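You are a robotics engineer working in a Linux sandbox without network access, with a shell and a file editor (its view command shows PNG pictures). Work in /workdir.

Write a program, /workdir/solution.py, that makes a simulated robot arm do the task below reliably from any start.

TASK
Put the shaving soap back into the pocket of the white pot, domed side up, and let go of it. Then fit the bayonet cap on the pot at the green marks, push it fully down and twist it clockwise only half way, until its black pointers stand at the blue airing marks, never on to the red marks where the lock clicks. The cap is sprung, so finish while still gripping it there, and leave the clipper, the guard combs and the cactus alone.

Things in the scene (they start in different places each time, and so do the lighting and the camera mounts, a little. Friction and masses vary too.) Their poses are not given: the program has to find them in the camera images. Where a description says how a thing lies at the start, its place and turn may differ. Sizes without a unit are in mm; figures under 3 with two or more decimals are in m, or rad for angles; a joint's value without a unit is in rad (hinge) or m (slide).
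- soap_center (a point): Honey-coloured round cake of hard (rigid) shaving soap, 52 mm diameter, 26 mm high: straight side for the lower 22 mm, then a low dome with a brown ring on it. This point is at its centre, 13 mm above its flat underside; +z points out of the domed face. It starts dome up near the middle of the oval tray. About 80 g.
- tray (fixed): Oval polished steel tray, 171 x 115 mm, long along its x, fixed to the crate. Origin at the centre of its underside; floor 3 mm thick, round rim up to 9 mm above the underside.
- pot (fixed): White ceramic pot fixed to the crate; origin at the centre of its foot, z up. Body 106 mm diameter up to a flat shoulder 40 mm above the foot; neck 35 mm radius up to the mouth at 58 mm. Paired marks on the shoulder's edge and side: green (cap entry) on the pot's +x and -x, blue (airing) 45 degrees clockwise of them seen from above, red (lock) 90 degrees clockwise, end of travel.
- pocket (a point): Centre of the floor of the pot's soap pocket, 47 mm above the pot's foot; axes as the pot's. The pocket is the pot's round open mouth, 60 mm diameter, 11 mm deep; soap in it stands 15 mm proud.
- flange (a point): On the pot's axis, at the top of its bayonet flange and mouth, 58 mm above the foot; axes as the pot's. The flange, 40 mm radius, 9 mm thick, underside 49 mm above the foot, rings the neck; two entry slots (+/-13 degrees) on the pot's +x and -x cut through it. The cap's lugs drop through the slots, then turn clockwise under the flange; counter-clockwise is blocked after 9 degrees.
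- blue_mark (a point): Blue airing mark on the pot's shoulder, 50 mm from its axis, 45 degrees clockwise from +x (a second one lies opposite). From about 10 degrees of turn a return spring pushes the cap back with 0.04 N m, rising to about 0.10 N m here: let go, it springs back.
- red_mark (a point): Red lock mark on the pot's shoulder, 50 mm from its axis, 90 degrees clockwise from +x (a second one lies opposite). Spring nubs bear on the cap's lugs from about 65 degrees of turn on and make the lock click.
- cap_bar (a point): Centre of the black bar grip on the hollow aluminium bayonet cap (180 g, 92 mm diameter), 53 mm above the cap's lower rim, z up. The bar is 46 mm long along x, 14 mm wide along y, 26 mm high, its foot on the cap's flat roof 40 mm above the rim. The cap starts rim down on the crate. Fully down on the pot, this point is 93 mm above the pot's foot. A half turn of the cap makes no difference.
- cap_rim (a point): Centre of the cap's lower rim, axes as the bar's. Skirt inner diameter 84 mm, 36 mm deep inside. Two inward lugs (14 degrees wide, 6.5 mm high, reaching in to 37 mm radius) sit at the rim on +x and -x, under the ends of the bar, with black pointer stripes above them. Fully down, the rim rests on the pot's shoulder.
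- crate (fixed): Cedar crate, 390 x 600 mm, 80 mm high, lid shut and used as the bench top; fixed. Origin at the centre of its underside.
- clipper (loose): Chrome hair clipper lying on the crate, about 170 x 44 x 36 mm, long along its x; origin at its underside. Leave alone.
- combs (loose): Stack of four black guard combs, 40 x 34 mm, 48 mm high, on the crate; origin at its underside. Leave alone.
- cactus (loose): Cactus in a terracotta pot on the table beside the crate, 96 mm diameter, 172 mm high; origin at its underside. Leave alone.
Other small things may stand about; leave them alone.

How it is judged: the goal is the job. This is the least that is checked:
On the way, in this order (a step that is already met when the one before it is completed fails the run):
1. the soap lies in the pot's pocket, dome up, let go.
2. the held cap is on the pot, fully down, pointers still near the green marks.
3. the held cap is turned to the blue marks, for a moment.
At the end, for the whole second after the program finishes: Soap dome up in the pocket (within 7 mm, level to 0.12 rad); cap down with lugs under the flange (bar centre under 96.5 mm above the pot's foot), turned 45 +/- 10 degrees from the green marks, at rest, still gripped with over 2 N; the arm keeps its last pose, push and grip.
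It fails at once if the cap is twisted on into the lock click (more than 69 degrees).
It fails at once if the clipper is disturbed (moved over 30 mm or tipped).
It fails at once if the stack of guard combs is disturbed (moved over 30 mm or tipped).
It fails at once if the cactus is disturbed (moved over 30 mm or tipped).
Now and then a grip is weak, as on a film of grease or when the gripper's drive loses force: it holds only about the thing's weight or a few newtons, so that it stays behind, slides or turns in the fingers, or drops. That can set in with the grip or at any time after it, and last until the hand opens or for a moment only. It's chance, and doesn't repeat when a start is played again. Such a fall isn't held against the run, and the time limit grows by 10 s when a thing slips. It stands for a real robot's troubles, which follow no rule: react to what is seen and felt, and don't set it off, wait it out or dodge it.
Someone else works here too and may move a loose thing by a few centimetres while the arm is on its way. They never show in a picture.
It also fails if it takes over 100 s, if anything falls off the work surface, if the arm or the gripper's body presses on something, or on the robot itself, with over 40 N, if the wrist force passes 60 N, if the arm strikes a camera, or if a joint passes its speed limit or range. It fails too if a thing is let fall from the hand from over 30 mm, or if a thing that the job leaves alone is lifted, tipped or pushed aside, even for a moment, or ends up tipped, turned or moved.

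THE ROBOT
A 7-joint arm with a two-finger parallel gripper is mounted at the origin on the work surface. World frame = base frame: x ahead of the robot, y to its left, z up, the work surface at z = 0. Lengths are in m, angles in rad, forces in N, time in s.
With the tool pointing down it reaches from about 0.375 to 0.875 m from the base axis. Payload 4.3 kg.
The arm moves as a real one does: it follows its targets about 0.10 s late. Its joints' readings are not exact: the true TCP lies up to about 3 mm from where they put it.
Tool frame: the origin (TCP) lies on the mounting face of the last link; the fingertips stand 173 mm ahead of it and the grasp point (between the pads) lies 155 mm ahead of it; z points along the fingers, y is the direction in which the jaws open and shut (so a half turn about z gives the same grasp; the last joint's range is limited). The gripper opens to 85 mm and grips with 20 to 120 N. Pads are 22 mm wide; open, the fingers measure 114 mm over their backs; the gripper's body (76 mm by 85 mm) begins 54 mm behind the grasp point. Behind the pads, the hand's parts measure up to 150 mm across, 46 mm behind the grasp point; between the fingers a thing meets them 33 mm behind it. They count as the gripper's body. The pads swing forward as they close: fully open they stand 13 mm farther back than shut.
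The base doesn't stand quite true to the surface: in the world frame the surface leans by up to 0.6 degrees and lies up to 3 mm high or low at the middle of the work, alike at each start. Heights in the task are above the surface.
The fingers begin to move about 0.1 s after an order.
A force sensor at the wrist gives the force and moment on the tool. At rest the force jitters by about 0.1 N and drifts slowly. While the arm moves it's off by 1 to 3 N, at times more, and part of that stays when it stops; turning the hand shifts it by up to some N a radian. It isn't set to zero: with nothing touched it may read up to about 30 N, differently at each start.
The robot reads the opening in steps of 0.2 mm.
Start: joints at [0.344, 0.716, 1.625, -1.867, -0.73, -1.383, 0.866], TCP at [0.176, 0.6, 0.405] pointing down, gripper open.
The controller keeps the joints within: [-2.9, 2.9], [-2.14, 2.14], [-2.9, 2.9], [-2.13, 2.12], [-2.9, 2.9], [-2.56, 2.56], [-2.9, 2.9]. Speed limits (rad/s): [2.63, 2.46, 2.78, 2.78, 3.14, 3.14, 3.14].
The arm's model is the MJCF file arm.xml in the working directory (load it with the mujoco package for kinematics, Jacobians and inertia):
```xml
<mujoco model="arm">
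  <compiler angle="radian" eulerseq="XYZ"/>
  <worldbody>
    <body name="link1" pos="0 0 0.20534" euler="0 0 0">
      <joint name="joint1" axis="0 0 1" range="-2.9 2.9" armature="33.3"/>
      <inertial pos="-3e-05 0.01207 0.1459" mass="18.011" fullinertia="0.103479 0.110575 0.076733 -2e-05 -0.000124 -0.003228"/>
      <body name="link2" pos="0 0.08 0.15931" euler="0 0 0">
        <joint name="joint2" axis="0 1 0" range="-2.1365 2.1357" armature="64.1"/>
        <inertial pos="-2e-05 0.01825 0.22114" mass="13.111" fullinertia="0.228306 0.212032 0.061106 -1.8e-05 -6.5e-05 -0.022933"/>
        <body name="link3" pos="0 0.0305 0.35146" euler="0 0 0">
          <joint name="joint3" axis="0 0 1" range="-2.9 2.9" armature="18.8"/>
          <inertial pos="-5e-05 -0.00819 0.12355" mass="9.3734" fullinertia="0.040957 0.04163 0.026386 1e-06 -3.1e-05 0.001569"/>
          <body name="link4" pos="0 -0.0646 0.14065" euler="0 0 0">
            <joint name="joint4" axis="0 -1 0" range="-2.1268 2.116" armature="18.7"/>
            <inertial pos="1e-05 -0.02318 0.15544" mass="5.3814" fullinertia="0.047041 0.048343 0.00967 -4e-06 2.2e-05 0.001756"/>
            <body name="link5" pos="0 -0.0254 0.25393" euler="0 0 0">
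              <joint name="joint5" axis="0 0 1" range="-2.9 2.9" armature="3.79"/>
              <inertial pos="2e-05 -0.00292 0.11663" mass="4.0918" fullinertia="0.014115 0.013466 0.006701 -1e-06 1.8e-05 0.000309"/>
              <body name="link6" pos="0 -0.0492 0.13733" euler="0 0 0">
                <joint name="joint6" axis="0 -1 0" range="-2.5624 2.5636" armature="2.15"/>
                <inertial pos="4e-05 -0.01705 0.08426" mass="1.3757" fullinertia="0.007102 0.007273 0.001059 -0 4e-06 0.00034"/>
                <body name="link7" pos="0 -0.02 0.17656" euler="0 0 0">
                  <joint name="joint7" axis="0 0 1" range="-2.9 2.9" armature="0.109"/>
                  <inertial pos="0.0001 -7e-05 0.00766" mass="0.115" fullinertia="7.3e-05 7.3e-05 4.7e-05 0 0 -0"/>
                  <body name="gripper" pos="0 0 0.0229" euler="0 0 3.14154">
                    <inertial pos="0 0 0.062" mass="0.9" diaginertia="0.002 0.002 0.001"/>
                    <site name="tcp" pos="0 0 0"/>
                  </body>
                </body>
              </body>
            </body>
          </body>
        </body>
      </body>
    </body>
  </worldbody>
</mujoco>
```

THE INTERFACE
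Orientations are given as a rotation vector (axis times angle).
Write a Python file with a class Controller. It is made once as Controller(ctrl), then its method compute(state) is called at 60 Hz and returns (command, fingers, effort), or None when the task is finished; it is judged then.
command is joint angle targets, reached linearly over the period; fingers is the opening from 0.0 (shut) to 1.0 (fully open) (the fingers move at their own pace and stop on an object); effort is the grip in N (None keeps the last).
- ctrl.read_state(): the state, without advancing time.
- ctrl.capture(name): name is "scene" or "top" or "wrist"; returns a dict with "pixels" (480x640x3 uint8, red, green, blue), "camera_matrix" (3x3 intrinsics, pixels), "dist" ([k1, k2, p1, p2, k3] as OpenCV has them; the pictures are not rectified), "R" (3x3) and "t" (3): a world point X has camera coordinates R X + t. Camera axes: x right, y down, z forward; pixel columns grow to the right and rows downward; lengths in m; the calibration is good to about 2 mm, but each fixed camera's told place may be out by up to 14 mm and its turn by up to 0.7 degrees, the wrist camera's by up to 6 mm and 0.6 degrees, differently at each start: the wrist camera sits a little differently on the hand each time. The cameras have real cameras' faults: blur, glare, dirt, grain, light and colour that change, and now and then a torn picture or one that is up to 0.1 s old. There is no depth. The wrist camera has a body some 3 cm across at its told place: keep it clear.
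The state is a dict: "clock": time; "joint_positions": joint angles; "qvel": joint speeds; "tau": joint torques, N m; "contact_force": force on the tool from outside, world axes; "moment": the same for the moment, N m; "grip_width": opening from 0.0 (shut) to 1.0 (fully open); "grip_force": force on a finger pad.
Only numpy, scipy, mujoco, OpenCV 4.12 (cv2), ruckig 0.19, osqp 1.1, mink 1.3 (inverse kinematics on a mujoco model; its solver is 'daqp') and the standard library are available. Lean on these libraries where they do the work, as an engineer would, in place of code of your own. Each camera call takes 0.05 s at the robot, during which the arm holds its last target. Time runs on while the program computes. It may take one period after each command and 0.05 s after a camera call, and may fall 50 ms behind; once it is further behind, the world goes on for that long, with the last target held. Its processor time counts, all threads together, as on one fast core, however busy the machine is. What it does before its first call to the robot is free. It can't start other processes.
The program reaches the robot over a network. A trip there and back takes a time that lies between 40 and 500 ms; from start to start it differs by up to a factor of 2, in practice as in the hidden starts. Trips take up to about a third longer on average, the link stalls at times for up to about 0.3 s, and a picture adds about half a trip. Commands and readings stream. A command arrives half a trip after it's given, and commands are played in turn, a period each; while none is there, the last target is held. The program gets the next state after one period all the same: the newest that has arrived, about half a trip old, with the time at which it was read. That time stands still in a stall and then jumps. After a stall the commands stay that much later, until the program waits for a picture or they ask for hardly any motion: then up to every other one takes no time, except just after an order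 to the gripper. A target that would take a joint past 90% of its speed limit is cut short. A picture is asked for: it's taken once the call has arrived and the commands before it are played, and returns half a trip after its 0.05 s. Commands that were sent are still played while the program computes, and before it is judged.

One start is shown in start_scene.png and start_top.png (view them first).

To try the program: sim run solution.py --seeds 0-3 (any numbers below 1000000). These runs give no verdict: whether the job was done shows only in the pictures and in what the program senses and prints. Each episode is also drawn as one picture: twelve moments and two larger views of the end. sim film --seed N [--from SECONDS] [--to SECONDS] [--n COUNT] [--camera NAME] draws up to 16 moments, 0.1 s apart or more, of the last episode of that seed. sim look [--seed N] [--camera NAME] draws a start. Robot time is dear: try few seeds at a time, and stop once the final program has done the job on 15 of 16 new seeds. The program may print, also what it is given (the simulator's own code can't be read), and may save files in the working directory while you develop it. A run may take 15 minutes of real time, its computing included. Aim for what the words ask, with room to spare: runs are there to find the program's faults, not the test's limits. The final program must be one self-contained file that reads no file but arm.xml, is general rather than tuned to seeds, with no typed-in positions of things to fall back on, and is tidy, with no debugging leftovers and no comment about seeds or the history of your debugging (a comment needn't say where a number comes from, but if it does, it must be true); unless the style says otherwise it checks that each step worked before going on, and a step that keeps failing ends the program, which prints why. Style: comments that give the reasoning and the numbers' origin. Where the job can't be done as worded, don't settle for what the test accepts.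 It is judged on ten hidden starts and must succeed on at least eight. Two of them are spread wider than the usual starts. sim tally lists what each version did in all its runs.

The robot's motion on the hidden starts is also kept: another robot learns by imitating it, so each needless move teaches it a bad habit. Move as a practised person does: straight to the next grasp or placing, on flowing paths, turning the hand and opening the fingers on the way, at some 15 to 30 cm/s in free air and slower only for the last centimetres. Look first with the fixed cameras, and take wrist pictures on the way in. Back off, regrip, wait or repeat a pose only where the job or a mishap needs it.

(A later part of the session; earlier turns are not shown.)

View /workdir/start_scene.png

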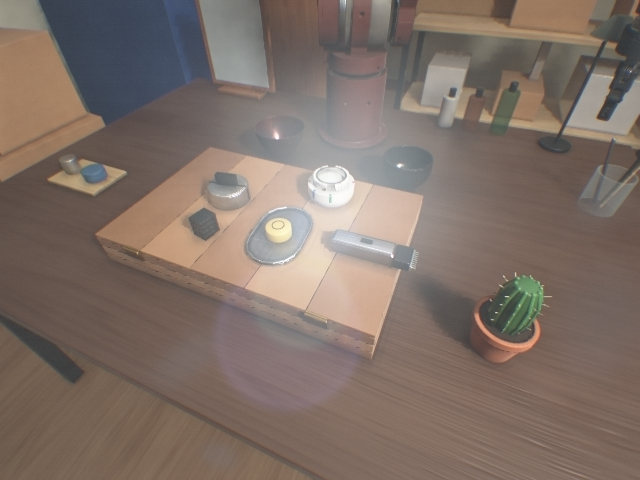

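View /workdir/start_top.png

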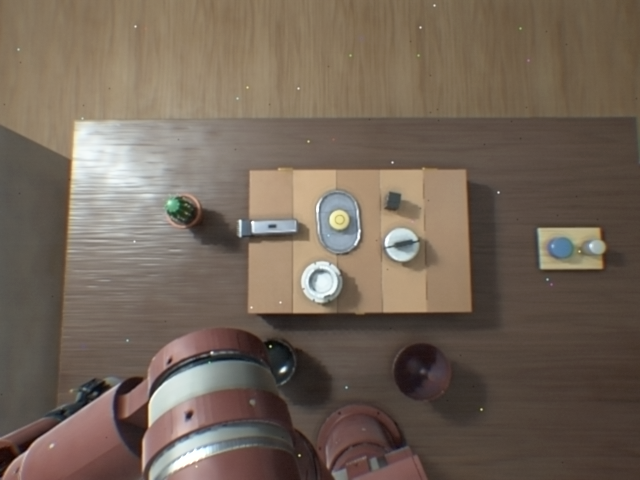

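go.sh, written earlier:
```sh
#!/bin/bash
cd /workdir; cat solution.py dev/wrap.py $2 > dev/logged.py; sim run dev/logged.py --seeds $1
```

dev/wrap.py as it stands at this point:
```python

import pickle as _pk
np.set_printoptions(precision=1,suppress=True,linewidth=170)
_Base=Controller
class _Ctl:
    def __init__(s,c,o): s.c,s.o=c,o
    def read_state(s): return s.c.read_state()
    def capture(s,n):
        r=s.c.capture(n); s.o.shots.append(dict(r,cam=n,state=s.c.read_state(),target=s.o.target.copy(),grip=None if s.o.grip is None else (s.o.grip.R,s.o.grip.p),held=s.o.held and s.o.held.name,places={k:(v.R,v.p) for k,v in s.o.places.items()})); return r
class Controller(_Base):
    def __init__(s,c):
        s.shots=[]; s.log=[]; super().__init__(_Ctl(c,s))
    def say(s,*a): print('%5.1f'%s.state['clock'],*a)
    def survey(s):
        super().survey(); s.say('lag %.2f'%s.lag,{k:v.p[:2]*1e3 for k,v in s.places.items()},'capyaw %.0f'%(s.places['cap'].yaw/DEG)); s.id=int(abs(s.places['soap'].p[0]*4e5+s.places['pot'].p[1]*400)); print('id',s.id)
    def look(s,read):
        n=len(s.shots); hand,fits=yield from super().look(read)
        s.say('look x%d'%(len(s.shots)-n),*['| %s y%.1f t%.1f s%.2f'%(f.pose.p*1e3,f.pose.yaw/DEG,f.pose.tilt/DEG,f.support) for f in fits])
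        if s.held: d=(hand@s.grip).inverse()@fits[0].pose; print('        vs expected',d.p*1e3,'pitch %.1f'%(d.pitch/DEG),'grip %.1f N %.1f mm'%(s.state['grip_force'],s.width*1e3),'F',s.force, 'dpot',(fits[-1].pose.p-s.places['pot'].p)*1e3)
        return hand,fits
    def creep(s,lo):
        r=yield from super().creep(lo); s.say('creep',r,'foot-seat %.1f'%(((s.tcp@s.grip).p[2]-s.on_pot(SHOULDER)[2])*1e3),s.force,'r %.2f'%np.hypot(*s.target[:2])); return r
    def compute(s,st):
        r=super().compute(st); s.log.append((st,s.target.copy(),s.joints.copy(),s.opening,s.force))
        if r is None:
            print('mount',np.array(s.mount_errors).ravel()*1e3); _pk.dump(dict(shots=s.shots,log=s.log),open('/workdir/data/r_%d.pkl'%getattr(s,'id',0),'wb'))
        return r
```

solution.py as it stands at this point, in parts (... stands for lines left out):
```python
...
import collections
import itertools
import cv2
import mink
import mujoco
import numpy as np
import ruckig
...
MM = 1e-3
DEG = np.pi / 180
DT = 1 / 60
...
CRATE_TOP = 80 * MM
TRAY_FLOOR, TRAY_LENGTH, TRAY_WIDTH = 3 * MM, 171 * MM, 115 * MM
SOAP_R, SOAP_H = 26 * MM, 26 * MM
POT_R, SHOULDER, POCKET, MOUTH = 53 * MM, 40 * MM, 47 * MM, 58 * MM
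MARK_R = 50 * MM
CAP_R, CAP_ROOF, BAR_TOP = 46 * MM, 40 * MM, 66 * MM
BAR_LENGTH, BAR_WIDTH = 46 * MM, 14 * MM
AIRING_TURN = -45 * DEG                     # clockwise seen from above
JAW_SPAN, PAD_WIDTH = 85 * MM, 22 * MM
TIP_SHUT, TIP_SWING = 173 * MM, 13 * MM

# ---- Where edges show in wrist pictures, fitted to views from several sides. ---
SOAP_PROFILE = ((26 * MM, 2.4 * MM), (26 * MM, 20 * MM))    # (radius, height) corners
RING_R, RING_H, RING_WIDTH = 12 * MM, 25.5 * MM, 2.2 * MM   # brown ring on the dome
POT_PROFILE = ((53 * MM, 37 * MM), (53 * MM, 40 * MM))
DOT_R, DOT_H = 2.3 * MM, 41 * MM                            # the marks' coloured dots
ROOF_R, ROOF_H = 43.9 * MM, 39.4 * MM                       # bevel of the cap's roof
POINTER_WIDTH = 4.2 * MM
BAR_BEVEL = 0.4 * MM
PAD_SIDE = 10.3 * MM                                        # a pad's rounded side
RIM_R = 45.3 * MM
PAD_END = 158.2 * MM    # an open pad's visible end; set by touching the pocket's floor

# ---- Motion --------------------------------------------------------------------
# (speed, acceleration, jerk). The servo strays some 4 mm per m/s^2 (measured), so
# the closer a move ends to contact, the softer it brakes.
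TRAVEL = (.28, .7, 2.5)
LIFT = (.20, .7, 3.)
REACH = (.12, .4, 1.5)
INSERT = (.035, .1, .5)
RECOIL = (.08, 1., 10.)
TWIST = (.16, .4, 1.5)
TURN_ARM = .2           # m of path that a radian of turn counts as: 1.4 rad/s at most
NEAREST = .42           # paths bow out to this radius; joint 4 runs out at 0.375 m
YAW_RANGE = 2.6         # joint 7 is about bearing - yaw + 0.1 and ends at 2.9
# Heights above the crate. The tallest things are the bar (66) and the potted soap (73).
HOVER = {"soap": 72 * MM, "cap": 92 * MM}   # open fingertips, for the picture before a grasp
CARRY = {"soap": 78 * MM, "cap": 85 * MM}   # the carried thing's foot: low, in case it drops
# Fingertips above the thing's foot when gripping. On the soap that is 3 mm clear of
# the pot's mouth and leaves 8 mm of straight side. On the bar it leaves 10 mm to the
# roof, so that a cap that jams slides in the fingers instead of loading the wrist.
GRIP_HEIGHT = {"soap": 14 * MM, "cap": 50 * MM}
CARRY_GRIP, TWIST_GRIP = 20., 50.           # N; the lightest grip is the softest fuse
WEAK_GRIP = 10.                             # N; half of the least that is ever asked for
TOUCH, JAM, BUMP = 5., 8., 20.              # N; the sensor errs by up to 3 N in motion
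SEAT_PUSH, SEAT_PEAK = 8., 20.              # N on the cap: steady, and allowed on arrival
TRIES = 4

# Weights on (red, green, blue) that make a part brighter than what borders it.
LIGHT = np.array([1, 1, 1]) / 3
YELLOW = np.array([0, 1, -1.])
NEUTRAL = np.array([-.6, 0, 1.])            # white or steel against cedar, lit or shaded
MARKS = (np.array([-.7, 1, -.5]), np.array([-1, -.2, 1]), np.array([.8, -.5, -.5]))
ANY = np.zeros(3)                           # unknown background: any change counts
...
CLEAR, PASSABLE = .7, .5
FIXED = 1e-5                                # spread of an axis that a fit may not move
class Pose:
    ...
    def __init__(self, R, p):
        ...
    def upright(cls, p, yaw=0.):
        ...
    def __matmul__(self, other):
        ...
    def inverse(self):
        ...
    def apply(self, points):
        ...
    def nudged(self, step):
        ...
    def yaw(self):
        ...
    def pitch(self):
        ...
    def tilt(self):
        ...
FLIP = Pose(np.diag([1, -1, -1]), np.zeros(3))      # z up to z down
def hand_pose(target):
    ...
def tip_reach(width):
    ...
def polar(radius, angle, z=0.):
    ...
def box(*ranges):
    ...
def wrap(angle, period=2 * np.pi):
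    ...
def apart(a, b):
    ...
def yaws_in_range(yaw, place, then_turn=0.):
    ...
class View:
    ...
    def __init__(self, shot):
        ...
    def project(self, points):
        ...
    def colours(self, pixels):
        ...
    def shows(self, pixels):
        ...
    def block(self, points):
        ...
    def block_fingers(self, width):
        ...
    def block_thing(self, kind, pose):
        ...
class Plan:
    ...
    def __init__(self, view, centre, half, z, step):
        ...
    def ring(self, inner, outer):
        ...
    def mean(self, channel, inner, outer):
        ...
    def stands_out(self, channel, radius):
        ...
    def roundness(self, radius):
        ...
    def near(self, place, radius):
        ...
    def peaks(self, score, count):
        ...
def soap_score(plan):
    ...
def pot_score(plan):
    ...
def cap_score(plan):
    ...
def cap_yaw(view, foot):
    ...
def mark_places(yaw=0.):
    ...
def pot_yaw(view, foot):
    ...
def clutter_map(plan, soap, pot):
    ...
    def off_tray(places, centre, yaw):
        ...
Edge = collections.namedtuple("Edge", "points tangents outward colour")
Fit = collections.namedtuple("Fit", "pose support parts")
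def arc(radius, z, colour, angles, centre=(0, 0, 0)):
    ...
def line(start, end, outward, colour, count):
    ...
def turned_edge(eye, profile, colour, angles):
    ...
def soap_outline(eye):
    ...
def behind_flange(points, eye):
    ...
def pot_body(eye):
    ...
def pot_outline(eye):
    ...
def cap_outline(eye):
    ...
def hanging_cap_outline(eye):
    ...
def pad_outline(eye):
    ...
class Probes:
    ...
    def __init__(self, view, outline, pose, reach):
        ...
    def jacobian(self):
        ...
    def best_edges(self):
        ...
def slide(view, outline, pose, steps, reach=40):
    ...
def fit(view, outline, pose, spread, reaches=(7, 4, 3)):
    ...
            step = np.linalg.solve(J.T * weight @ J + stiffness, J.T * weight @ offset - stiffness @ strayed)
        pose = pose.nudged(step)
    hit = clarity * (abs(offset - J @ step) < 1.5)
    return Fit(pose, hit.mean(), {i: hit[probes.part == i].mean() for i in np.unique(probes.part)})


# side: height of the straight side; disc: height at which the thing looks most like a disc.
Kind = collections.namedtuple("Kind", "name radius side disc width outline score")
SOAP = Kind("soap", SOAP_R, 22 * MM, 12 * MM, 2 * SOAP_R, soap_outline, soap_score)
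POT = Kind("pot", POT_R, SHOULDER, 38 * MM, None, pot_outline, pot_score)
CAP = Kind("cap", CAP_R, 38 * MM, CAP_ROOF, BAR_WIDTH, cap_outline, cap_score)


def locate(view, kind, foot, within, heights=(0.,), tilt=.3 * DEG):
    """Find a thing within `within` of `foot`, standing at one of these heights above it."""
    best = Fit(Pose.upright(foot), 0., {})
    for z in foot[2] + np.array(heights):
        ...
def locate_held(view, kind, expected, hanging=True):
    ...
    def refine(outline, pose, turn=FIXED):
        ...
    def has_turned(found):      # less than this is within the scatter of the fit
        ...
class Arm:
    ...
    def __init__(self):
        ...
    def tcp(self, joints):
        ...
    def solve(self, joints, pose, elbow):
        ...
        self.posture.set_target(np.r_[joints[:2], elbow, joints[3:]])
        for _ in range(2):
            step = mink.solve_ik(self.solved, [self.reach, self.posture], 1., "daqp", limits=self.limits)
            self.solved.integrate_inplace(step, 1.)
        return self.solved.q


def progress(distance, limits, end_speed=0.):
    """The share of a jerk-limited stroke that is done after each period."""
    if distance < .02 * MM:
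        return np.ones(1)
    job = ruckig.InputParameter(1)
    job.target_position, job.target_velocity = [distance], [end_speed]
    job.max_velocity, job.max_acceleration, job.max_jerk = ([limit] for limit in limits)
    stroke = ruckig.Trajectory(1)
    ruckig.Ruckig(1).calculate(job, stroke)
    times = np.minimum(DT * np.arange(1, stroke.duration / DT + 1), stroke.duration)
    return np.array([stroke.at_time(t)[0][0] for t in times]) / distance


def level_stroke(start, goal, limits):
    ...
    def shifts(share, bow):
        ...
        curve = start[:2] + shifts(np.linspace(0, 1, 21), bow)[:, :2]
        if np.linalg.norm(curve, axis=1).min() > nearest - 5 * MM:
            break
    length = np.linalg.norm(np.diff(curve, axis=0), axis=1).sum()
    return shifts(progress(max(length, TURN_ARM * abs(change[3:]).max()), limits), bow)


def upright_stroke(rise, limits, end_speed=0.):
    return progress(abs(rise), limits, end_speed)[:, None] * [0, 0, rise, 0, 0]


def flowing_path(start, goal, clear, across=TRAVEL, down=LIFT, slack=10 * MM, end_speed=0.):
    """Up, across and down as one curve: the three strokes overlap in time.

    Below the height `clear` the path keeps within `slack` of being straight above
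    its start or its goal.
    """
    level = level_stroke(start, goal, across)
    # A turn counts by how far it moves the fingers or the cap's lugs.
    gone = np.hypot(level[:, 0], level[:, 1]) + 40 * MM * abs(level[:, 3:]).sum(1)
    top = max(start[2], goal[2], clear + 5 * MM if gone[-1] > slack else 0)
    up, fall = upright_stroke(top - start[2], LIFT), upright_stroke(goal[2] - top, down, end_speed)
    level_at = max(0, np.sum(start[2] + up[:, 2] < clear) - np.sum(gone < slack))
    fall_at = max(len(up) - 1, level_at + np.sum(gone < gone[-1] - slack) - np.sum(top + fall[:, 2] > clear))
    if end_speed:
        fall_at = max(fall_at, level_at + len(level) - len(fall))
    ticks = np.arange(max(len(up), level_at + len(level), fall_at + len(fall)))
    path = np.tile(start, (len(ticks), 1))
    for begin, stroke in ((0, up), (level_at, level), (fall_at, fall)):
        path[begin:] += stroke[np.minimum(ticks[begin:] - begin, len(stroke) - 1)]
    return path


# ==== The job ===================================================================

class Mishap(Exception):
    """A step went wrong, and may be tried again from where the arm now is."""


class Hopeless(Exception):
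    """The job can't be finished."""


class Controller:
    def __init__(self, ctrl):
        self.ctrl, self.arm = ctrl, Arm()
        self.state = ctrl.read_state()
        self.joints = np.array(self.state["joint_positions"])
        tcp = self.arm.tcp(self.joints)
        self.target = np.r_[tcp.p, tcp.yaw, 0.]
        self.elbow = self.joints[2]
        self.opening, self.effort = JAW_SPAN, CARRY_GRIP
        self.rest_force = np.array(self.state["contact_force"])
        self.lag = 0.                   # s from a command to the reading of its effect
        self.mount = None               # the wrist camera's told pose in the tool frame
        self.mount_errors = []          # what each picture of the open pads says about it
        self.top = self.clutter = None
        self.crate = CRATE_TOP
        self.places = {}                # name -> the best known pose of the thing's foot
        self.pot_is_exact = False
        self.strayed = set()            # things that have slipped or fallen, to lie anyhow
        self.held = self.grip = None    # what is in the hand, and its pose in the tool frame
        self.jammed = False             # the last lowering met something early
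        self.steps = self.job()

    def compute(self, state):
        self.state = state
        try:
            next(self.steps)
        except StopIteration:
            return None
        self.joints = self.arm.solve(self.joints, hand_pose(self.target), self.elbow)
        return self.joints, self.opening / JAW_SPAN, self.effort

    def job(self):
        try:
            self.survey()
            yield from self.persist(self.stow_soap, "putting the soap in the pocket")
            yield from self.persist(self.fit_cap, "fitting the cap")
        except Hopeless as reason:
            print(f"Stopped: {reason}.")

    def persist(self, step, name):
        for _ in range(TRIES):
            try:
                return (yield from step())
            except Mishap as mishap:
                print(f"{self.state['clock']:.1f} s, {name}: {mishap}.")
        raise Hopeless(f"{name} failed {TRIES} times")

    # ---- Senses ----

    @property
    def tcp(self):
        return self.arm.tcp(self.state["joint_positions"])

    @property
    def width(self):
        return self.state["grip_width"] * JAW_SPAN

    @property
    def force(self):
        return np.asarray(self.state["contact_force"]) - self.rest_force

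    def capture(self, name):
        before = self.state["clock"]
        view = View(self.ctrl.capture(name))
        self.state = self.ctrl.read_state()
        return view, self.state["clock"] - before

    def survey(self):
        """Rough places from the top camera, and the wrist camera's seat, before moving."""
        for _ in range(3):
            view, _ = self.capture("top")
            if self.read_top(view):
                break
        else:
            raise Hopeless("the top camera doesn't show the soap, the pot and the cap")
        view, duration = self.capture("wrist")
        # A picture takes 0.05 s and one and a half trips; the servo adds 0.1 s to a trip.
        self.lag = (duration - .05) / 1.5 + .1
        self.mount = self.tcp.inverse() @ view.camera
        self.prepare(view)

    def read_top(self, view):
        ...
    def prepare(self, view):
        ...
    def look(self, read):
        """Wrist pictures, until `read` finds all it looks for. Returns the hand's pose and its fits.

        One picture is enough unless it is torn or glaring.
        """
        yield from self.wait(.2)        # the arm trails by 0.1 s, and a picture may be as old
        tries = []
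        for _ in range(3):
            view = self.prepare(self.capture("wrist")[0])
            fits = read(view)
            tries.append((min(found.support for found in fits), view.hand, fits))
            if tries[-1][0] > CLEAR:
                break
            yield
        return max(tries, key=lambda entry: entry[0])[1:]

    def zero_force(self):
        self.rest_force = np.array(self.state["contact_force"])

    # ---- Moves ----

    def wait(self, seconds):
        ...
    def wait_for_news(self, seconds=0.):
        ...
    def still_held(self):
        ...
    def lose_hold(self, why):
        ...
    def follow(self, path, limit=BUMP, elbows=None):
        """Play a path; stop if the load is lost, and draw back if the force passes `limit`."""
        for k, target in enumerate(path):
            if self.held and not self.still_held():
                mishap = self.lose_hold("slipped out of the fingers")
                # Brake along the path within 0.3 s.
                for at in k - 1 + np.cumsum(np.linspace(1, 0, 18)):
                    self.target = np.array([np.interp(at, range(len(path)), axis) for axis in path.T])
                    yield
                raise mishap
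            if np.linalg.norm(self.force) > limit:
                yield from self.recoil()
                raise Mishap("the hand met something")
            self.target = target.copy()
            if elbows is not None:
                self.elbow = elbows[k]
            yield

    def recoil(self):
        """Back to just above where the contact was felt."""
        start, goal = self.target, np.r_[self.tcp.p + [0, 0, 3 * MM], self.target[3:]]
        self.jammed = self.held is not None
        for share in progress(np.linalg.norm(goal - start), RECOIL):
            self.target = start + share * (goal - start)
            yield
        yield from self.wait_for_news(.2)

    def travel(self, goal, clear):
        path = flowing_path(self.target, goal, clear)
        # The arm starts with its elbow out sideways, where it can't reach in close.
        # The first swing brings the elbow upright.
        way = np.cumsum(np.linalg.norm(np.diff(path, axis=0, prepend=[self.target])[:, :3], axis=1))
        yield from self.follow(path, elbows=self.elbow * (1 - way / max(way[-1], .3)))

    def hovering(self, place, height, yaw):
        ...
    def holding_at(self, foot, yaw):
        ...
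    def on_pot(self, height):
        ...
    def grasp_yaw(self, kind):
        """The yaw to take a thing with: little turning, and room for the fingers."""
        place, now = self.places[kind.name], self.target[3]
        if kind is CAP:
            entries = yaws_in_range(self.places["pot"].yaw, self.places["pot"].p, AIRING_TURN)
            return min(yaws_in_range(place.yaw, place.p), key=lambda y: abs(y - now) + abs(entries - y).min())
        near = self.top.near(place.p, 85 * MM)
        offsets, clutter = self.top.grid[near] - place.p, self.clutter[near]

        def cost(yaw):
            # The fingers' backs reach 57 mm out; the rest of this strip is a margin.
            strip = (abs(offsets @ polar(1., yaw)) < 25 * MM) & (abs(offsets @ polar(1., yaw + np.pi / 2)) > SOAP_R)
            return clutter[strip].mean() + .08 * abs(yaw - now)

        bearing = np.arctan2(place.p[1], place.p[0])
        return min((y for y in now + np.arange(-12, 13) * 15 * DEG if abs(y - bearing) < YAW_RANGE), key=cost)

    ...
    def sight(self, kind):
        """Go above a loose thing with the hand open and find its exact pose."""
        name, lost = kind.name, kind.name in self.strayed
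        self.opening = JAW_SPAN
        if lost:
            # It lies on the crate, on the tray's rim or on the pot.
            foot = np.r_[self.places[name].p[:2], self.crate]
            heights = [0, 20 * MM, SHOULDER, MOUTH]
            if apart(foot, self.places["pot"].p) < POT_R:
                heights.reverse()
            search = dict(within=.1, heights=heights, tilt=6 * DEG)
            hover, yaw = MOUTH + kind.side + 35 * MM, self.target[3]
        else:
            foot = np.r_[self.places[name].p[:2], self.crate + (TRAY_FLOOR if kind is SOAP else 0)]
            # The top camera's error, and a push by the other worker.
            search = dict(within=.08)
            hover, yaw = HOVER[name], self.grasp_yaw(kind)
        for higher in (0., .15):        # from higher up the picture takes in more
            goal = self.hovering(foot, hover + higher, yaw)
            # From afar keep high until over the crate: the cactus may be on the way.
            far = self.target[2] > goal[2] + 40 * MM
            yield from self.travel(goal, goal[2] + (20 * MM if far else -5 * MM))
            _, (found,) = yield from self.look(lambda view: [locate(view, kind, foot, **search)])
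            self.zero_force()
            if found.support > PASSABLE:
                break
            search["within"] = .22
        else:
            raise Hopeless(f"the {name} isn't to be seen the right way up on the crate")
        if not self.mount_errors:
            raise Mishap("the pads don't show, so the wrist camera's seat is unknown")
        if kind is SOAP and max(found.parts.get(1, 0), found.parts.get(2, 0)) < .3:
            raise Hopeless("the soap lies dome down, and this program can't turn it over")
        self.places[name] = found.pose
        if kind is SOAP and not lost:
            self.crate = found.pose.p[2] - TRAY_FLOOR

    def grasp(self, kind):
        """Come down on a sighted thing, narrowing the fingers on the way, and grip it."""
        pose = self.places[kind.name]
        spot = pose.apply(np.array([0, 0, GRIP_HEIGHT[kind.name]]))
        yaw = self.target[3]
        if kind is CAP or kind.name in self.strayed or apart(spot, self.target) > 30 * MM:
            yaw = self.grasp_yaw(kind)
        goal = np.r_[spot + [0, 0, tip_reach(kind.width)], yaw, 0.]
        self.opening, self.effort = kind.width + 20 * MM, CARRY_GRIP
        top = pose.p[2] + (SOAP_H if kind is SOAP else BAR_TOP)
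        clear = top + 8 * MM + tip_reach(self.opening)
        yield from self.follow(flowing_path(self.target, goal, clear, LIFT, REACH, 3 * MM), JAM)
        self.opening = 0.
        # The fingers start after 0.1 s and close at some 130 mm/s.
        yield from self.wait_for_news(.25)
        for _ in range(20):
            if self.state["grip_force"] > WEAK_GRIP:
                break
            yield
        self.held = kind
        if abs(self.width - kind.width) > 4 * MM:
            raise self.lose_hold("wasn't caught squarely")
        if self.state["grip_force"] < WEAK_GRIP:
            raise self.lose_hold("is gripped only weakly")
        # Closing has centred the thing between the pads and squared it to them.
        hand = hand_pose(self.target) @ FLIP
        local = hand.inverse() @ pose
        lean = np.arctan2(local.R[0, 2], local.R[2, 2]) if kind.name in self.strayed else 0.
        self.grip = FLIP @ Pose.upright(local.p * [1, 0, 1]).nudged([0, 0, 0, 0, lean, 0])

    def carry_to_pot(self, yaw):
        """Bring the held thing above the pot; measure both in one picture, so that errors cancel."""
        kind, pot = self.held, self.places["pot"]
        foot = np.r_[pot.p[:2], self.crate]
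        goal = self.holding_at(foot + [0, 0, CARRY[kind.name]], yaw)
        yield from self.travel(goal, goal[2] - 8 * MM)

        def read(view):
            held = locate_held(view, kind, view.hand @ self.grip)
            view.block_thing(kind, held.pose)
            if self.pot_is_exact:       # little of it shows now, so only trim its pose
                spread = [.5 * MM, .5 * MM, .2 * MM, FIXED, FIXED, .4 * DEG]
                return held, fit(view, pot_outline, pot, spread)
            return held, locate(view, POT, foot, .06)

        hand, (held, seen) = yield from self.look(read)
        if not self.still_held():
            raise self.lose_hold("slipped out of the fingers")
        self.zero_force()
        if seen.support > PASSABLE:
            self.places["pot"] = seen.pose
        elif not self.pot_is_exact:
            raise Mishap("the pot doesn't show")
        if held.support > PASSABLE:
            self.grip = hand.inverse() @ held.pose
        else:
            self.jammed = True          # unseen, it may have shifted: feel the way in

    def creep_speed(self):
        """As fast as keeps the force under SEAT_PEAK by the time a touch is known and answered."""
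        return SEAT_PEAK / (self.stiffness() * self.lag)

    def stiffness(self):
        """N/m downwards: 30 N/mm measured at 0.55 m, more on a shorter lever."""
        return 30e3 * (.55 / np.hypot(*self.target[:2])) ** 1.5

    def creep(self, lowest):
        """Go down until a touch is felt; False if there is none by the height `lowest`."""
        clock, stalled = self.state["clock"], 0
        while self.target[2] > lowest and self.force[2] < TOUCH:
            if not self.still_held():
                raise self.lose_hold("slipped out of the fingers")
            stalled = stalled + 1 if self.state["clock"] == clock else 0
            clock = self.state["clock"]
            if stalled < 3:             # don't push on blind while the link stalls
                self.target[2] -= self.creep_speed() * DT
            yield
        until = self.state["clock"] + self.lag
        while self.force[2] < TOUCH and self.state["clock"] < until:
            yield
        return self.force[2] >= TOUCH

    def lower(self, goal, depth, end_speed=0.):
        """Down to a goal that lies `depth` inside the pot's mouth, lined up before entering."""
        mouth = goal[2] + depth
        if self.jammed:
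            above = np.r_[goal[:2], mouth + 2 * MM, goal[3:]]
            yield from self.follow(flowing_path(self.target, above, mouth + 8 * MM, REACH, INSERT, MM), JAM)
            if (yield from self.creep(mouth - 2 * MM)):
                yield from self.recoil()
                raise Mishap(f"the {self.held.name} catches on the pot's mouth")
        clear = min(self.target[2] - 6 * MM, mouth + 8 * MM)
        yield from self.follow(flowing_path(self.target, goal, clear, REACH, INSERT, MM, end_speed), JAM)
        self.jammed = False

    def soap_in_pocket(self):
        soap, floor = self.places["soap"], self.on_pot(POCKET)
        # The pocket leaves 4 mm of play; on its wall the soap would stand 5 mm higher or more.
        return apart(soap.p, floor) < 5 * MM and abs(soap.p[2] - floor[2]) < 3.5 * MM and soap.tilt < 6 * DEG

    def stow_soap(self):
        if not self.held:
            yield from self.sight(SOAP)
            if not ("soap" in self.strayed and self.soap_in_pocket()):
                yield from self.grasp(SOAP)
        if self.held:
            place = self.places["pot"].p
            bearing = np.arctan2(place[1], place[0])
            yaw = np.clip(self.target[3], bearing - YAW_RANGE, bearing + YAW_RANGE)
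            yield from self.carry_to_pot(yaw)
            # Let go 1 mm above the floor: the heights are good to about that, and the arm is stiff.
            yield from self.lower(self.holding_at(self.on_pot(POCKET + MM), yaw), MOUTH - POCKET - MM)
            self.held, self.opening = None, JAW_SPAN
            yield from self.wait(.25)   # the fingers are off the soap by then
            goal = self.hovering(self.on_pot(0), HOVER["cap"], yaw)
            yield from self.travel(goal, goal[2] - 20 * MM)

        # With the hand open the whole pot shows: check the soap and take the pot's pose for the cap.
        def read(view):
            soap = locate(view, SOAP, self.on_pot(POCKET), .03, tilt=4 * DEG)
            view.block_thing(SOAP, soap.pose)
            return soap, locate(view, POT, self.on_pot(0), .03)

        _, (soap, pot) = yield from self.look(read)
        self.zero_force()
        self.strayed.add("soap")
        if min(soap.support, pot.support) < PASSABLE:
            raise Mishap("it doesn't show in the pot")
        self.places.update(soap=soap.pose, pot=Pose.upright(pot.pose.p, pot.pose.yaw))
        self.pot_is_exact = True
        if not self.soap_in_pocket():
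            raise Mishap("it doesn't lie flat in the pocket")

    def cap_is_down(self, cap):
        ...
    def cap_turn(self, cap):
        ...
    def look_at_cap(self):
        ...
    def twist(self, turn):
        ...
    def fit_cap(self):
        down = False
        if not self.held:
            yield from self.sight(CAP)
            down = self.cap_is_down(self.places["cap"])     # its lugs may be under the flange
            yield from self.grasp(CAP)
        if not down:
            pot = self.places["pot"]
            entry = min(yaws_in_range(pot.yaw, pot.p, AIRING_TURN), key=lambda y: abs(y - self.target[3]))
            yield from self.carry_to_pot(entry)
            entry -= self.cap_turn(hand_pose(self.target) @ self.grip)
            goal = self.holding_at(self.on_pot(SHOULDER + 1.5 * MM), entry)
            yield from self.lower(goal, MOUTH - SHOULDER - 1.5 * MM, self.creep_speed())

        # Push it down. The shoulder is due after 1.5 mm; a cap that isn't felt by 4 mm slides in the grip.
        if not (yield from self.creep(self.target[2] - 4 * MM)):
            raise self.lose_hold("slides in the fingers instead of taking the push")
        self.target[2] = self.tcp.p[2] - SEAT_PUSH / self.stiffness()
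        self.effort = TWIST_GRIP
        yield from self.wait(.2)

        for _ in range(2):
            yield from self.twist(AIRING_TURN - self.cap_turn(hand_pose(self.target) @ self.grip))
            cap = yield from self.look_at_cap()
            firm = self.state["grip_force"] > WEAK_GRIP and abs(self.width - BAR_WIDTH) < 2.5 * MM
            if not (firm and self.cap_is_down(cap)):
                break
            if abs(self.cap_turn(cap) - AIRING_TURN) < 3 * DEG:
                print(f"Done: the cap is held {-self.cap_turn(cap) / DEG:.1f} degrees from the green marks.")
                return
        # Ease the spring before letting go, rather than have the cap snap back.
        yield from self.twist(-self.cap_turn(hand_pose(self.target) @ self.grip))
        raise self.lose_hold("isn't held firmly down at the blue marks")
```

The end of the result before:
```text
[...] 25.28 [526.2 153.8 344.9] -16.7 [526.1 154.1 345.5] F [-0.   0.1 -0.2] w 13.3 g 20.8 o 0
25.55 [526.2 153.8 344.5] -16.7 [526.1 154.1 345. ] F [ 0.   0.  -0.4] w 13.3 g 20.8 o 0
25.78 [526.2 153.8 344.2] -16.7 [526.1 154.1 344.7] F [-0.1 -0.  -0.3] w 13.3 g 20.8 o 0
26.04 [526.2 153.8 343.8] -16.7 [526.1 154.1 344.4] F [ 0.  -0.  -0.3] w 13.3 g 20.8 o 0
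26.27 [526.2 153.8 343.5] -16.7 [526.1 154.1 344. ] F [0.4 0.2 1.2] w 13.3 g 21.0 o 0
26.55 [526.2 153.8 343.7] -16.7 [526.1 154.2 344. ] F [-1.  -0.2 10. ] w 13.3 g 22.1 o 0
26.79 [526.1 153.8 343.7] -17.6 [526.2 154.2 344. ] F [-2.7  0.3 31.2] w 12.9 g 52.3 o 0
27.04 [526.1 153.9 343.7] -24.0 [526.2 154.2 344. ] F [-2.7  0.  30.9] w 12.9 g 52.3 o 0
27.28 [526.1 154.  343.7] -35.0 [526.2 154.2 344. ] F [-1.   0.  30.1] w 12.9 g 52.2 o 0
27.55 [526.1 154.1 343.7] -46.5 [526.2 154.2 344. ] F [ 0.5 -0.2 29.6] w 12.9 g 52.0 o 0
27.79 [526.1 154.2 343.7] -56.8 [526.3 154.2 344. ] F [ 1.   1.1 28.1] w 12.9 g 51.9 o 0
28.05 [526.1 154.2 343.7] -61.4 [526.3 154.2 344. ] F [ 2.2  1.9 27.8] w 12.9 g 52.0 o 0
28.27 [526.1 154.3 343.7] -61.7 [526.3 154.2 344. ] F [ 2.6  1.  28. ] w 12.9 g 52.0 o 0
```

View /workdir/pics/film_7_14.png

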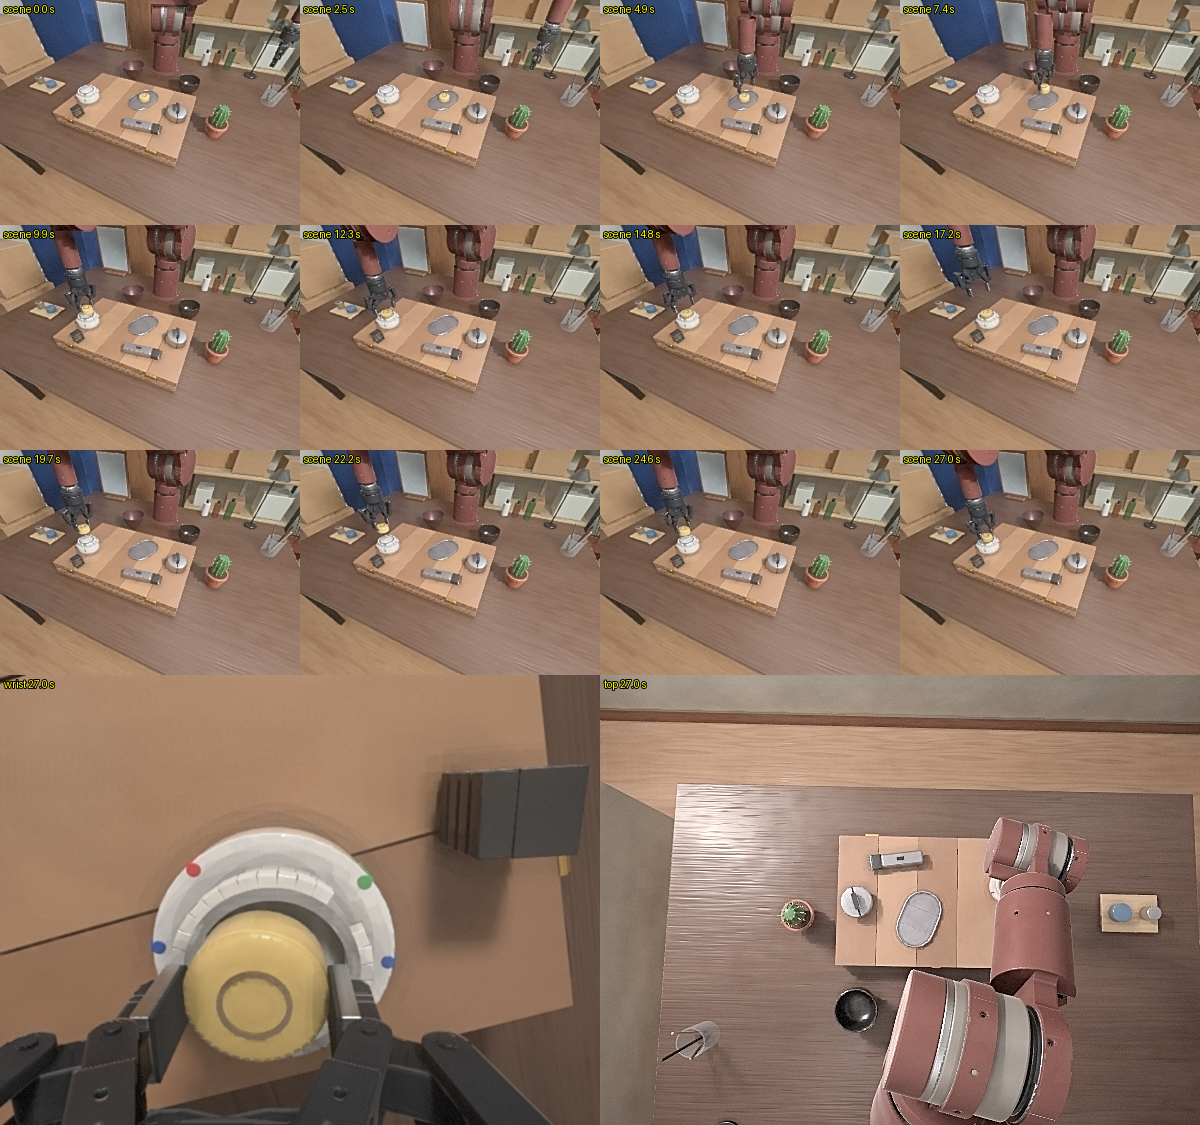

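```bash
cd /workdir; python - <<'E'
s=open('solution.py').read()
def rep(a,b,n=1):
    global s
    assert s.count(a)>=1,a
    s=s.replace(a,b)
def between(a,b,new):
    global s
    i=s.index(a); j=s.index(b,i); s=s[:i]+new+s[j:]
rep("((26 * MM, 2.4 * MM), (26 * MM, 20 * MM))","((26.2 * MM, 2.4 * MM), (26.2 * MM, 20 * MM))")
rep("12 * MM, 25.5 * MM, 2.2","12.1 * MM, 25.5 * MM, 2.2")
rep("INSERT = (.035, .1, .5)","LINE_UP = (.08, .2, 1.)\nINSERT = (.035, .1, .5)")
rep("CARRY_GRIP, TWIST_GRIP = 20., 50. ","CARRY_GRIP, TWIST_GRIP = 20., 35. ")
rep("TOUCH, JAM, BUMP = 5., 8., 20. ","TOUCH, JAM, BUMP = 5., 8., 25. ")
between("SEAT_PUSH, SEAT_PEAK","TRIES","TOUCH_PEAK = 20.                            # N that may build up before a touch is answered\n")
rep('"name radius side disc width outline score"','"name radius height side disc width outline score"')
rep('SOAP_R, 22 * MM, 12','SOAP_R, SOAP_H, 22 * MM, 12'); rep('POT_R, SHOULDER, 38','POT_R, MOUTH, SHOULDER, 38'); rep('CAP_R, 38 * MM, CAP_ROOF','CAP_R, BAR_TOP, 38 * MM, CAP_ROOF')
rep("def progress(distance, limits, end_speed=0.):","def progress(distance, limits, start_speed=0., end_speed=0.):")
rep("    job.target_position, job.target_velocity = [distance], [end_speed]","    job.current_velocity, job.target_position, job.target_velocity = [start_speed], [distance], [end_speed]")
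rep("""def upright_stroke(rise, limits, end_speed=0.):
    return progress(abs(rise), limits, end_speed)""","""def upright_stroke(rise, limits, start_speed=0., end_speed=0.):
    return progress(abs(rise), limits, start_speed, end_speed)""")
rep("upright_stroke(goal[2] - top, down, end_speed)","upright_stroke(goal[2] - top, down, 0., end_speed)")
rep("        self.lag = 0.                   # s from a command to the reading of its effect\n","        self.picture_times = []\n")
rep("        self.pot_is_exact = False\n","        self.exact = set()              # names of those that the wrist camera has measured\n")
between("    def capture(self","    def survey",'''    @property
    def lag(self):
        """Seconds from a command to the reading of its effect: a trip, and 0.1 for the servo.

        A picture takes 0.05 s and one and a half trips.
        """
        return (np.median(self.picture_times) - .05) / 1.5 + .1

    def capture(self, name):
        before = self.state["clock"]
        view = View(self.ctrl.capture(name))
        self.state = self.ctrl.read_state()
        if name == "wrist":
            self.picture_times.append(self.state["clock"] - before)
        return view

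''')
rep('''            view, _ = self.capture("top")
            if self.read_top(view):''','''            if self.read_top(self.capture("top")):''')
rep('''        view, duration = self.capture("wrist")
        # A picture takes 0.05 s and one and a half trips; the servo adds 0.1 s to a trip.
        self.lag = (duration - .05) / 1.5 + .1
''','''        view = self.capture("wrist")
''')
rep('self.capture("wrist")[0]','self.capture("wrist")')
rep('''    def zero_force(self):''','''    def settle_place(self, kind, pose):
        """Record a wrist measurement. The top camera's error is much the same for all things,
        so the first one of a thing also corrects those not yet measured, unless it is so
        large that the thing must have been moved."""
        error = (pose.p - self.places[kind.name].p) * [1, 1, 0]
        if kind.name not in self.exact and (kind is POT or np.linalg.norm(error) < 22 * MM):
            for name in self.places.keys() - self.exact:
                self.places[name].p += error
        self.exact.add(kind.name)
        self.places[kind.name] = pose

    def zero_force(self):''')
rep('''        for k, target in enumerate(path):
''','''        news = self.state["clock"] + self.lag       # until then, forces tell of the move before
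        for k, target in enumerate(path):
''')
rep("if np.linalg.norm(self.force) > limit:",'if self.state["clock"] > news and np.linalg.norm(self.force) > limit:')
rep('''        """Back to just above where the contact was felt."""
        start, goal = self.target, np.r_[self.tcp.p + [0, 0, 3 * MM], self.target[3:]]
''','''        """Back to just above where the contact was felt, but never downwards."""
        felt = self.tcp.p
        start, goal = self.target, np.r_[felt[:2], max(felt[2] + 3 * MM, self.target[2]), self.target[3:]]
''')
rep("key=lambda y: abs(y - now) + abs(entries - y).min())","key=lambda y: abs(y - now) + .9 * abs(entries - y).min())")
rep("hover, yaw = MOUTH + kind.side + 35 * MM, self.target[3]","hover, yaw = POCKET + SOAP_H + kind.height + 10 * MM, self.target[3]")
rep('''        self.places[name] = found.pose
        if kind is SOAP and not lost:
            self.crate = found.pose.p[2] - TRAY_FLOOR
''','''        if not self.exact:
            self.crate = found.pose.p[2] - TRAY_FLOOR
        self.settle_place(kind, found.pose)
''')
rep('''        if kind is CAP or kind.name in self.strayed or apart(spot, self.target) > 30 * MM:
            yaw = self.grasp_yaw(kind)
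''','''        if kind.name in self.strayed or apart(spot, self.target) > 30 * MM:
            yaw = self.grasp_yaw(kind)
        elif kind is CAP:
            yaw += wrap(pose.yaw - yaw, np.pi)
''')
rep('''        top = pose.p[2] + (SOAP_H if kind is SOAP else BAR_TOP)
        clear = top + 8 * MM''','''        clear = pose.p[2] + kind.height + 8 * MM''')
between("        self.opening = 0.\n        # The fingers start","        self.held = kind\n",'''        yield from self.close()
        if abs(self.width - kind.width) < 4 * MM and not self.firm:
            # The thing still stands where it did, so a fresh grip on the spot is enough.
            print(f"{self.state['clock']:.1f} s: the grip on the {kind.name} is weak; gripping anew.")
            self.opening = kind.width + 20 * MM
            yield from self.wait(.5)
            yield from self.close()
''')
rep('''        if self.state["grip_force"] < WEAK_GRIP:
            raise self''','''        if not self.firm:
            raise self''')
rep('''    def travel(self, goal, clear):''','''    def close(self):
        """Shut the fingers and wait for the grip to be felt; 20 mm take them some 0.25 s."""
        self.opening = 0.
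        latest = self.state["clock"] + self.lag + .6
        yield from self.wait_for_news(.2)
        while not self.firm and self.state["clock"] < latest:
            yield

    def travel(self, goal, clear):''')
rep('''    @property
    def force(self):''','''    @property
    def firm(self):
        return self.state["grip_force"] > WEAK_GRIP

    @property
    def force(self):''')
rep('firm = self.state["grip_force"] > WEAK_GRIP and','firm = self.firm and')
between("    def carry_to_pot","    def creep_speed",'''    def carry_to_pot(self, yaw):
        """Bring the held thing above the pot; measure both in one picture, so that errors cancel."""
        kind, pot = self.held, self.places["pot"]
        foot = np.r_[pot.p[:2], self.crate]

        def read(view):
            held = locate_held(view, kind, view.hand @ self.grip)
            view.block_thing(kind, held.pose)
            if "pot" in self.exact:     # little of it shows past the cap, so only trim its pose
                spread = [.5 * MM, .5 * MM, .2 * MM, FIXED, FIXED, .4 * DEG]
                return held, fit(view, pot_outline, pot, spread)
            return held, locate(view, POT, foot, .06)

        for back in (0., 50 * MM):      # from further back the held thing hides less of the pot
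            goal = self.holding_at(foot + polar(-back, yaw, CARRY[kind.name]), yaw)
            yield from self.travel(goal, goal[2] - 8 * MM)
            hand, (held, seen) = yield from self.look(read)
            if not self.still_held():
                raise self.lose_hold("slipped out of the fingers")
            if seen.support > PASSABLE:
                break
        else:
            raise Mishap("the pot doesn't show")
        self.zero_force()
        self.settle_place(POT, seen.pose)
        if held.support > PASSABLE:
            self.grip = hand.inverse() @ held.pose
        else:
            self.jammed = True          # unseen, it may have shifted: feel the way in

''')
between("    def creep_speed","    def creep(",'''    def creep_speed(self):
        """As fast as keeps the force under TOUCH_PEAK by the time a touch is answered."""
        stiffness = 30e3 * (.55 / np.hypot(*self.target[:2])) ** 1.5    # N/m; measured at 0.55 m
        return TOUCH_PEAK / (stiffness * self.lag)

''')
between("    def lower(","    def soap_in_pocket",'''    def lower(self, goal, depth, end_speed=0.):
        """Down to a goal that lies `depth` inside the pot's mouth, lined up before entering."""
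        above = goal + [0, 0, depth + 2 * MM, 0, 0]
        # Should it catch, the hand goes on for a lag: no further than the thing can slide in the grip.
        speed = self.creep_speed() if self.jammed else min(INSERT[0], 8 * MM / self.lag)
        clear = min(self.target[2] - 6 * MM, above[2] + 6 * MM)
        path = flowing_path(self.target, above, clear, REACH, LINE_UP, MM, speed)
        if self.jammed:
            yield from self.follow(path, JAM)
            if (yield from self.creep(above[2] - 4 * MM)):
                yield from self.recoil()
                raise Mishap(f"the {self.held.name} catches on the pot's mouth")
            path = self.target + upright_stroke(goal[2] - self.target[2], INSERT, 0., end_speed)
        else:
            rest = upright_stroke(goal[2] - above[2], (speed, *INSERT[1:]), speed, end_speed)
            path = np.vstack([path, above + rest])
        yield from self.follow(path, JAM)
        self.jammed = False

''')
rep('''            # Let go 1 mm above the floor: the heights are good to about that, and the arm is stiff.
            yield from self.lower(self.holding_at(self.on_pot(POCKET + MM), yaw), MOUTH - POCKET - MM)
            self.held, self.opening = None, JAW_SPAN
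''','''            # Let go 1.5 mm above the floor: heights are good to about 1 mm, and the arm is stiff.
            height = POCKET + 1.5 * MM
            yield from self.lower(self.holding_at(self.on_pot(height), yaw), MOUTH - height)
            self.held, self.opening = None, JAW_SPAN
            self.strayed.add("soap")
''')
rep('''        self.strayed.add("soap")
        if min(soap''','''        if min(soap''')
rep('''        self.places.update(soap=soap.pose, pot=Pose.upright(pot.pose.p, pot.pose.yaw))
        self.pot_is_exact = True
''','''        self.settle_place(SOAP, soap.pose)
        self.settle_place(POT, Pose.upright(pot.pose.p, pot.pose.yaw))
''')
rep('''        self.target[2] = self.tcp.p[2] - SEAT_PUSH / self.stiffness()
        self.effort''','''        if not self.cap_is_down(self.tcp @ self.grip):
            yield from self.recoil()
            raise Mishap("the cap stops short of the shoulder")
        # Take back the overshoot. The firmer grip swings the pads forward, which keeps up a push of some 10 N.
        self.target[2] = self.tcp.p[2]
        self.effort''')
open('solution.py','w').write(s)
w=open('dev/wrap.py').read()
w=w.replace("    def compute(s,st):\n","""    def lower(s,goal,depth,end_speed=0.):
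        s.entry=(goal.copy(),goal[2]+depth)
        yield from super().lower(goal,depth,end_speed)
    entry=None
    def compute(s,st):
        if s.entry is not None and s.tcp.p[2]<s.entry[1]: s.say('entry servo err',(s.tcp.p-s.entry[0][:3])[:2]*1e3); s.entry=None
""")
open('dev/wrap.py','w').write(w)
E
dev/go.sh 14,16,17,18 || dev/go.sh 16-18
```

```text
seed 14: ran (28.98 s, 0.09 s of it while the program computed)
  peaks (forces smoothed over 0.04 s; joint_speed as a share of its limit): {'wrist_N': 26.44, 'joint_speed': 0.34}
  printed:
      1.0 lag 0.49 {'cap': array([560., 250.]), 'pot': array([ 617.5, -187.5]), 'soap': array([510. ,  67.5])} capyaw 20
    id 203925
      4.8 look x1 | [508.5  56.4  87. ] y-0.0 t0.1 s0.92
      9.2 look x1 | [ 615.5 -197.9  162.7] y73.6 t0.0 s0.85 | [ 614.9 -202.6   82.1] y24.5 t0.1 s0.87
            vs expected [ 0.6 -0.1  0.4] pitch 0.0 grip 21.0 N 50.6 mm F [-0.3 -0.1 -0.8] dpot [-1.2 -4.   2.1]
     10.7 entry servo err [ 0.3 -0.2]
     12.6 look x1 | [ 612.8 -204.9  126.3] y-0.0 t1.9 s0.88 | [ 614.9 -202.6   81.9] y24.5 t0.2 s0.89
     15.6 look x1 | [559.6 238.6  82.6] y18.1 t0.1 s0.85
     20.6 look x1 | [ 614.4 -201.5  167.8] y24.4 t0.0 s0.87 | [ 615.3 -202.    81.9] y24.2 t0.0 s0.98
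            vs expected [ 0.1  0.5 -1.3] pitch -0.0 grip 20.6 N 13.3 mm F [-0.2 -0.2 -2.1] dpot [0.4 0.6 0. ]
     22.1 entry servo err [ 0.2 -0.3]
     24.9 creep True foot-seat -1.7 [-0.8 -0.7  5.2] r 0.65
     27.5 look x1 | [ 616.2 -202.8  121.7] y-20.7 t0.1 s0.89
            vs expected [0.3 0.  1.7] pitch -0.0 grip 37.7 N 13.1 mm F [ 0.4 -0.4 26.9] dpot [ 0.9 -0.8 39.8]
    Done: the cap is held 45.0 degrees from the green marks.
    mount [-1.8  2.4 -1.7 -1.7  2.5 -1.4 -1.8  2.5 -1.6 -1.7  2.5 -1.7]
seed 16: ran (27.96 s)
  peaks (forces smoothed over 0.04 s; joint_speed as a share of its limit): {'wrist_N': 27.69, 'joint_speed': 0.31}; upsets: ['cap was moved 20 mm at 4.2 s']
  printed:
      0.9 lag 0.41 {'cap': array([ 510., -245.]), 'pot': array([460. , 137.5]), 'soap': array([585. , -17.5])} capyaw 124
    id 234055
      5.0 look x1 | [594.8 -11.1  84.7] y-0.0 t0.1 s0.96
      9.2 look x1 | [470.1 144.7 161.3] y73.7 t0.0 s0.95 | [466.9 145.8  83.2] y169.1 t0.1 s0.98
            vs expected [0.2 0.1 1.2] pitch 0.0 grip 21.0 N 50.6 mm F [ 0.3  0.1 -0.2] dpot [-2.9  1.9  3.2]
     10.4 entry servo err [ 0.1 -0.1]
     12.3 look x1 | [465.4 143.9 128.2] y-0.0 t1.8 s0.96 | [466.8 145.8  83.2] y169.1 t0.1 s0.96
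     15.3 look x1 | [ 538.2 -240.    82.6] y122.7 t0.1 s0.92
     20.2 look x1 | [466.  146.4 165.9] y-11.3 t0.1 s0.75 | [466.6 146.2  83.2] y168.8 t0.0 s0.96
            vs expected [ 0.4  0.6 -0.6] pitch 0.0 grip 20.7 N 13.3 mm F [-0.3 -0.9 -1.9] dpot [-0.2  0.3  0. ]
     21.5 entry servo err [0.3 0.3]
     23.9 creep True foot-seat -0.3 [-0.9 -0.9  5. ] r 0.49
     26.5 look x1 | [466.7 146.  123.2] y-55.9 t0.1 s0.98
            vs expected [-0.4 -0.3  0.3] pitch -0.0 grip 38.5 N 13.1 mm F [ 2.9  2.5 25. ] dpot [ 0.1 -0.1 40. ]
    Done: the cap is held 44.7 degrees from the green marks.
    mount [-2.  -0.  -3.5 -2.1  0.1 -3.8 -2.2  0.2 -3.3 -2.1  0.1 -3.4]
seed 17: ran (27.14 s, 0.07 s of it while the program computed)
  peaks (forces smoothed over 0.04 s; joint_speed as a share of its limit): {'wrist_N': 24.31, 'joint_speed': 0.42}
  printed:
      0.9 lag 0.44 {'cap': array([557.5, 190. ]), 'pot': array([452.5,  92.5]), 'soap': array([ 495., -140.])} capyaw 88
    id 198037
      5.2 look x1 | [ 505.2 -156.4   86.1] y-0.0 t0.1 s0.96
      9.4 look x1 | [463.   77.9 161.7] y73.7 t0.0 s0.87 | [461.8  80.8  83.6] y170.2 t0.0 s0.97
            vs expected [ 1.1 -0.   0.3] pitch -0.0 grip 21.0 N 50.6 mm F [ 0.2  0.  -0.1] dpot [-0.9  4.7  3.6]
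     10.7 entry servo err [ 0.1 -0.1]
     12.5 look x1 | [460.2  79.8 128.8] y-0.0 t2.3 s0.88 | [461.8  80.8  83.7] y170.2 t0.1 s0.99
     14.4 look x1 | [570.2 178.1  83.5] y86.6 t0.2 s0.96
     18.8 look x1 | [462.4  81.5 169.8] y-10.0 t0.2 s0.71 | [460.9  80.6  83.7] y170.1 t0.0 s0.96
            vs expected [-1.1  0.3 -0.8] pitch -0.0 grip 20.1 N 13.3 mm F [ 1.2 -0.5 -2.1] dpot [-0.8 -0.2 -0. ]
     20.1 entry servo err [0.1 0.1]
     23.2 creep True foot-seat -1.1 [-0.5  1.3  6.1] r 0.47
     25.7 look x1 | [461.4  80.5 121.6] y-54.3 t0.0 s0.85
            vs expected [ 0.  -0.5 -0.6] pitch 0.0 grip 43.4 N 12.9 mm F [ 2.3  0.6 26.1] dpot [ 0.5 -0.1 38. ]
    Done: the cap is held 44.4 degrees from the green marks.
    mount [ 4.6  0.  -3.6  4.9 -0.1 -4.1  4.7 -0.1 -3.7  4.8 -0.1 -3.9]
seed 18: ran (28.59 s, 0.08 s of it while the program computed)
  peaks (forces smoothed over 0.04 s; joint_speed as a share of its limit): {'wrist_N': 23.8, 'joint_speed': 0.45}; upsets: ['cap was moved 35 mm at 3.7 s']
  printed:
      0.9 lag 0.45 {'cap': array([575., 215.]), 'pot': array([562.5,  67.5]), 'soap': array([567.5, -92.5])} capyaw 36
    id 227027
      5.3 look x1 | [ 563.4 -103.    84.7] y-0.0 t0.0 s0.83
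      9.4 look x1 | [559.1  58.9 163.1] y73.7 t0.1 s0.74 | [556.3  59.2  81.6] y150.5 t0.1 s0.91
            vs expected [1.8 0.1 2.2] pitch 0.0 grip 21.0 N 50.6 mm F [-0.2  0.3 -0.7] dpot [-2.1  2.2  1.6]
     10.7 entry servo err [ 0.3 -0.8]
     12.6 look x1 | [554.   55.8 125.2] y-0.0 t1.3 s0.71 | [556.3  59.1  82.4] y150.7 t0.1 s0.94
    12.6 s, putting the soap in the pocket: it doesn't lie flat in the pocket.
     13.8 look x1 | [554.3  56.4 126.2] y-0.1 t3.5 s0.78
     14.5 look x1 | [554.5  56.7 126.7] y-0.0 t3.4 s0.81 | [556.3  59.   82.5] y150.6 t0.1 s0.97
     16.5 look x1 | [598.8 223.2  82. ] y34.0 t0.0 s0.83
     20.8 look x1 | [557.6  60.9 167.9] y-29.6 t0.2 s0.72 | [556.2  59.5  82.5] y150.5 t0.0 s0.94
            vs expected [ 0.   0.7 -0.9] pitch -0.0 grip 21.0 N 13.3 mm F [ 1.2  0.1 -2.2] dpot [-0.1  0.5  0. ]
     22.2 entry servo err [ 0.2 -0.2]
     24.6 creep True foot-seat -1.0 [-0.2  0.7  5.1] r 0.56
     27.1 look x1 | [556.1  58.8 121.1] y-74.1 t0.0 s0.79
            vs expected [-0.  -0.7 -0.3] pitch 0.0 grip 38.3 N 13.1 mm F [ 3.  -0.6 23.1] dpot [-0.1 -0.7 38.5]
    Done: the cap is held 44.7 degrees from the green marks.
    mount [-2.6  1.9 -4.2 -2.3  2.  -4.4 -2.3  2.  -4.2 -2.4  2.  -4.1 -2.4  2.  -4.2 -2.3  1.9 -4.3]
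seed 14 drawn, picture: /workdir/pics/film_11_14.png
seed 16 drawn, picture: /workdir/pics/film_11_16.png
seed 17 drawn, picture: /workdir/pics/film_11_17.png
seed 18 drawn, picture: /workdir/pics/film_11_18.png
4 run
```

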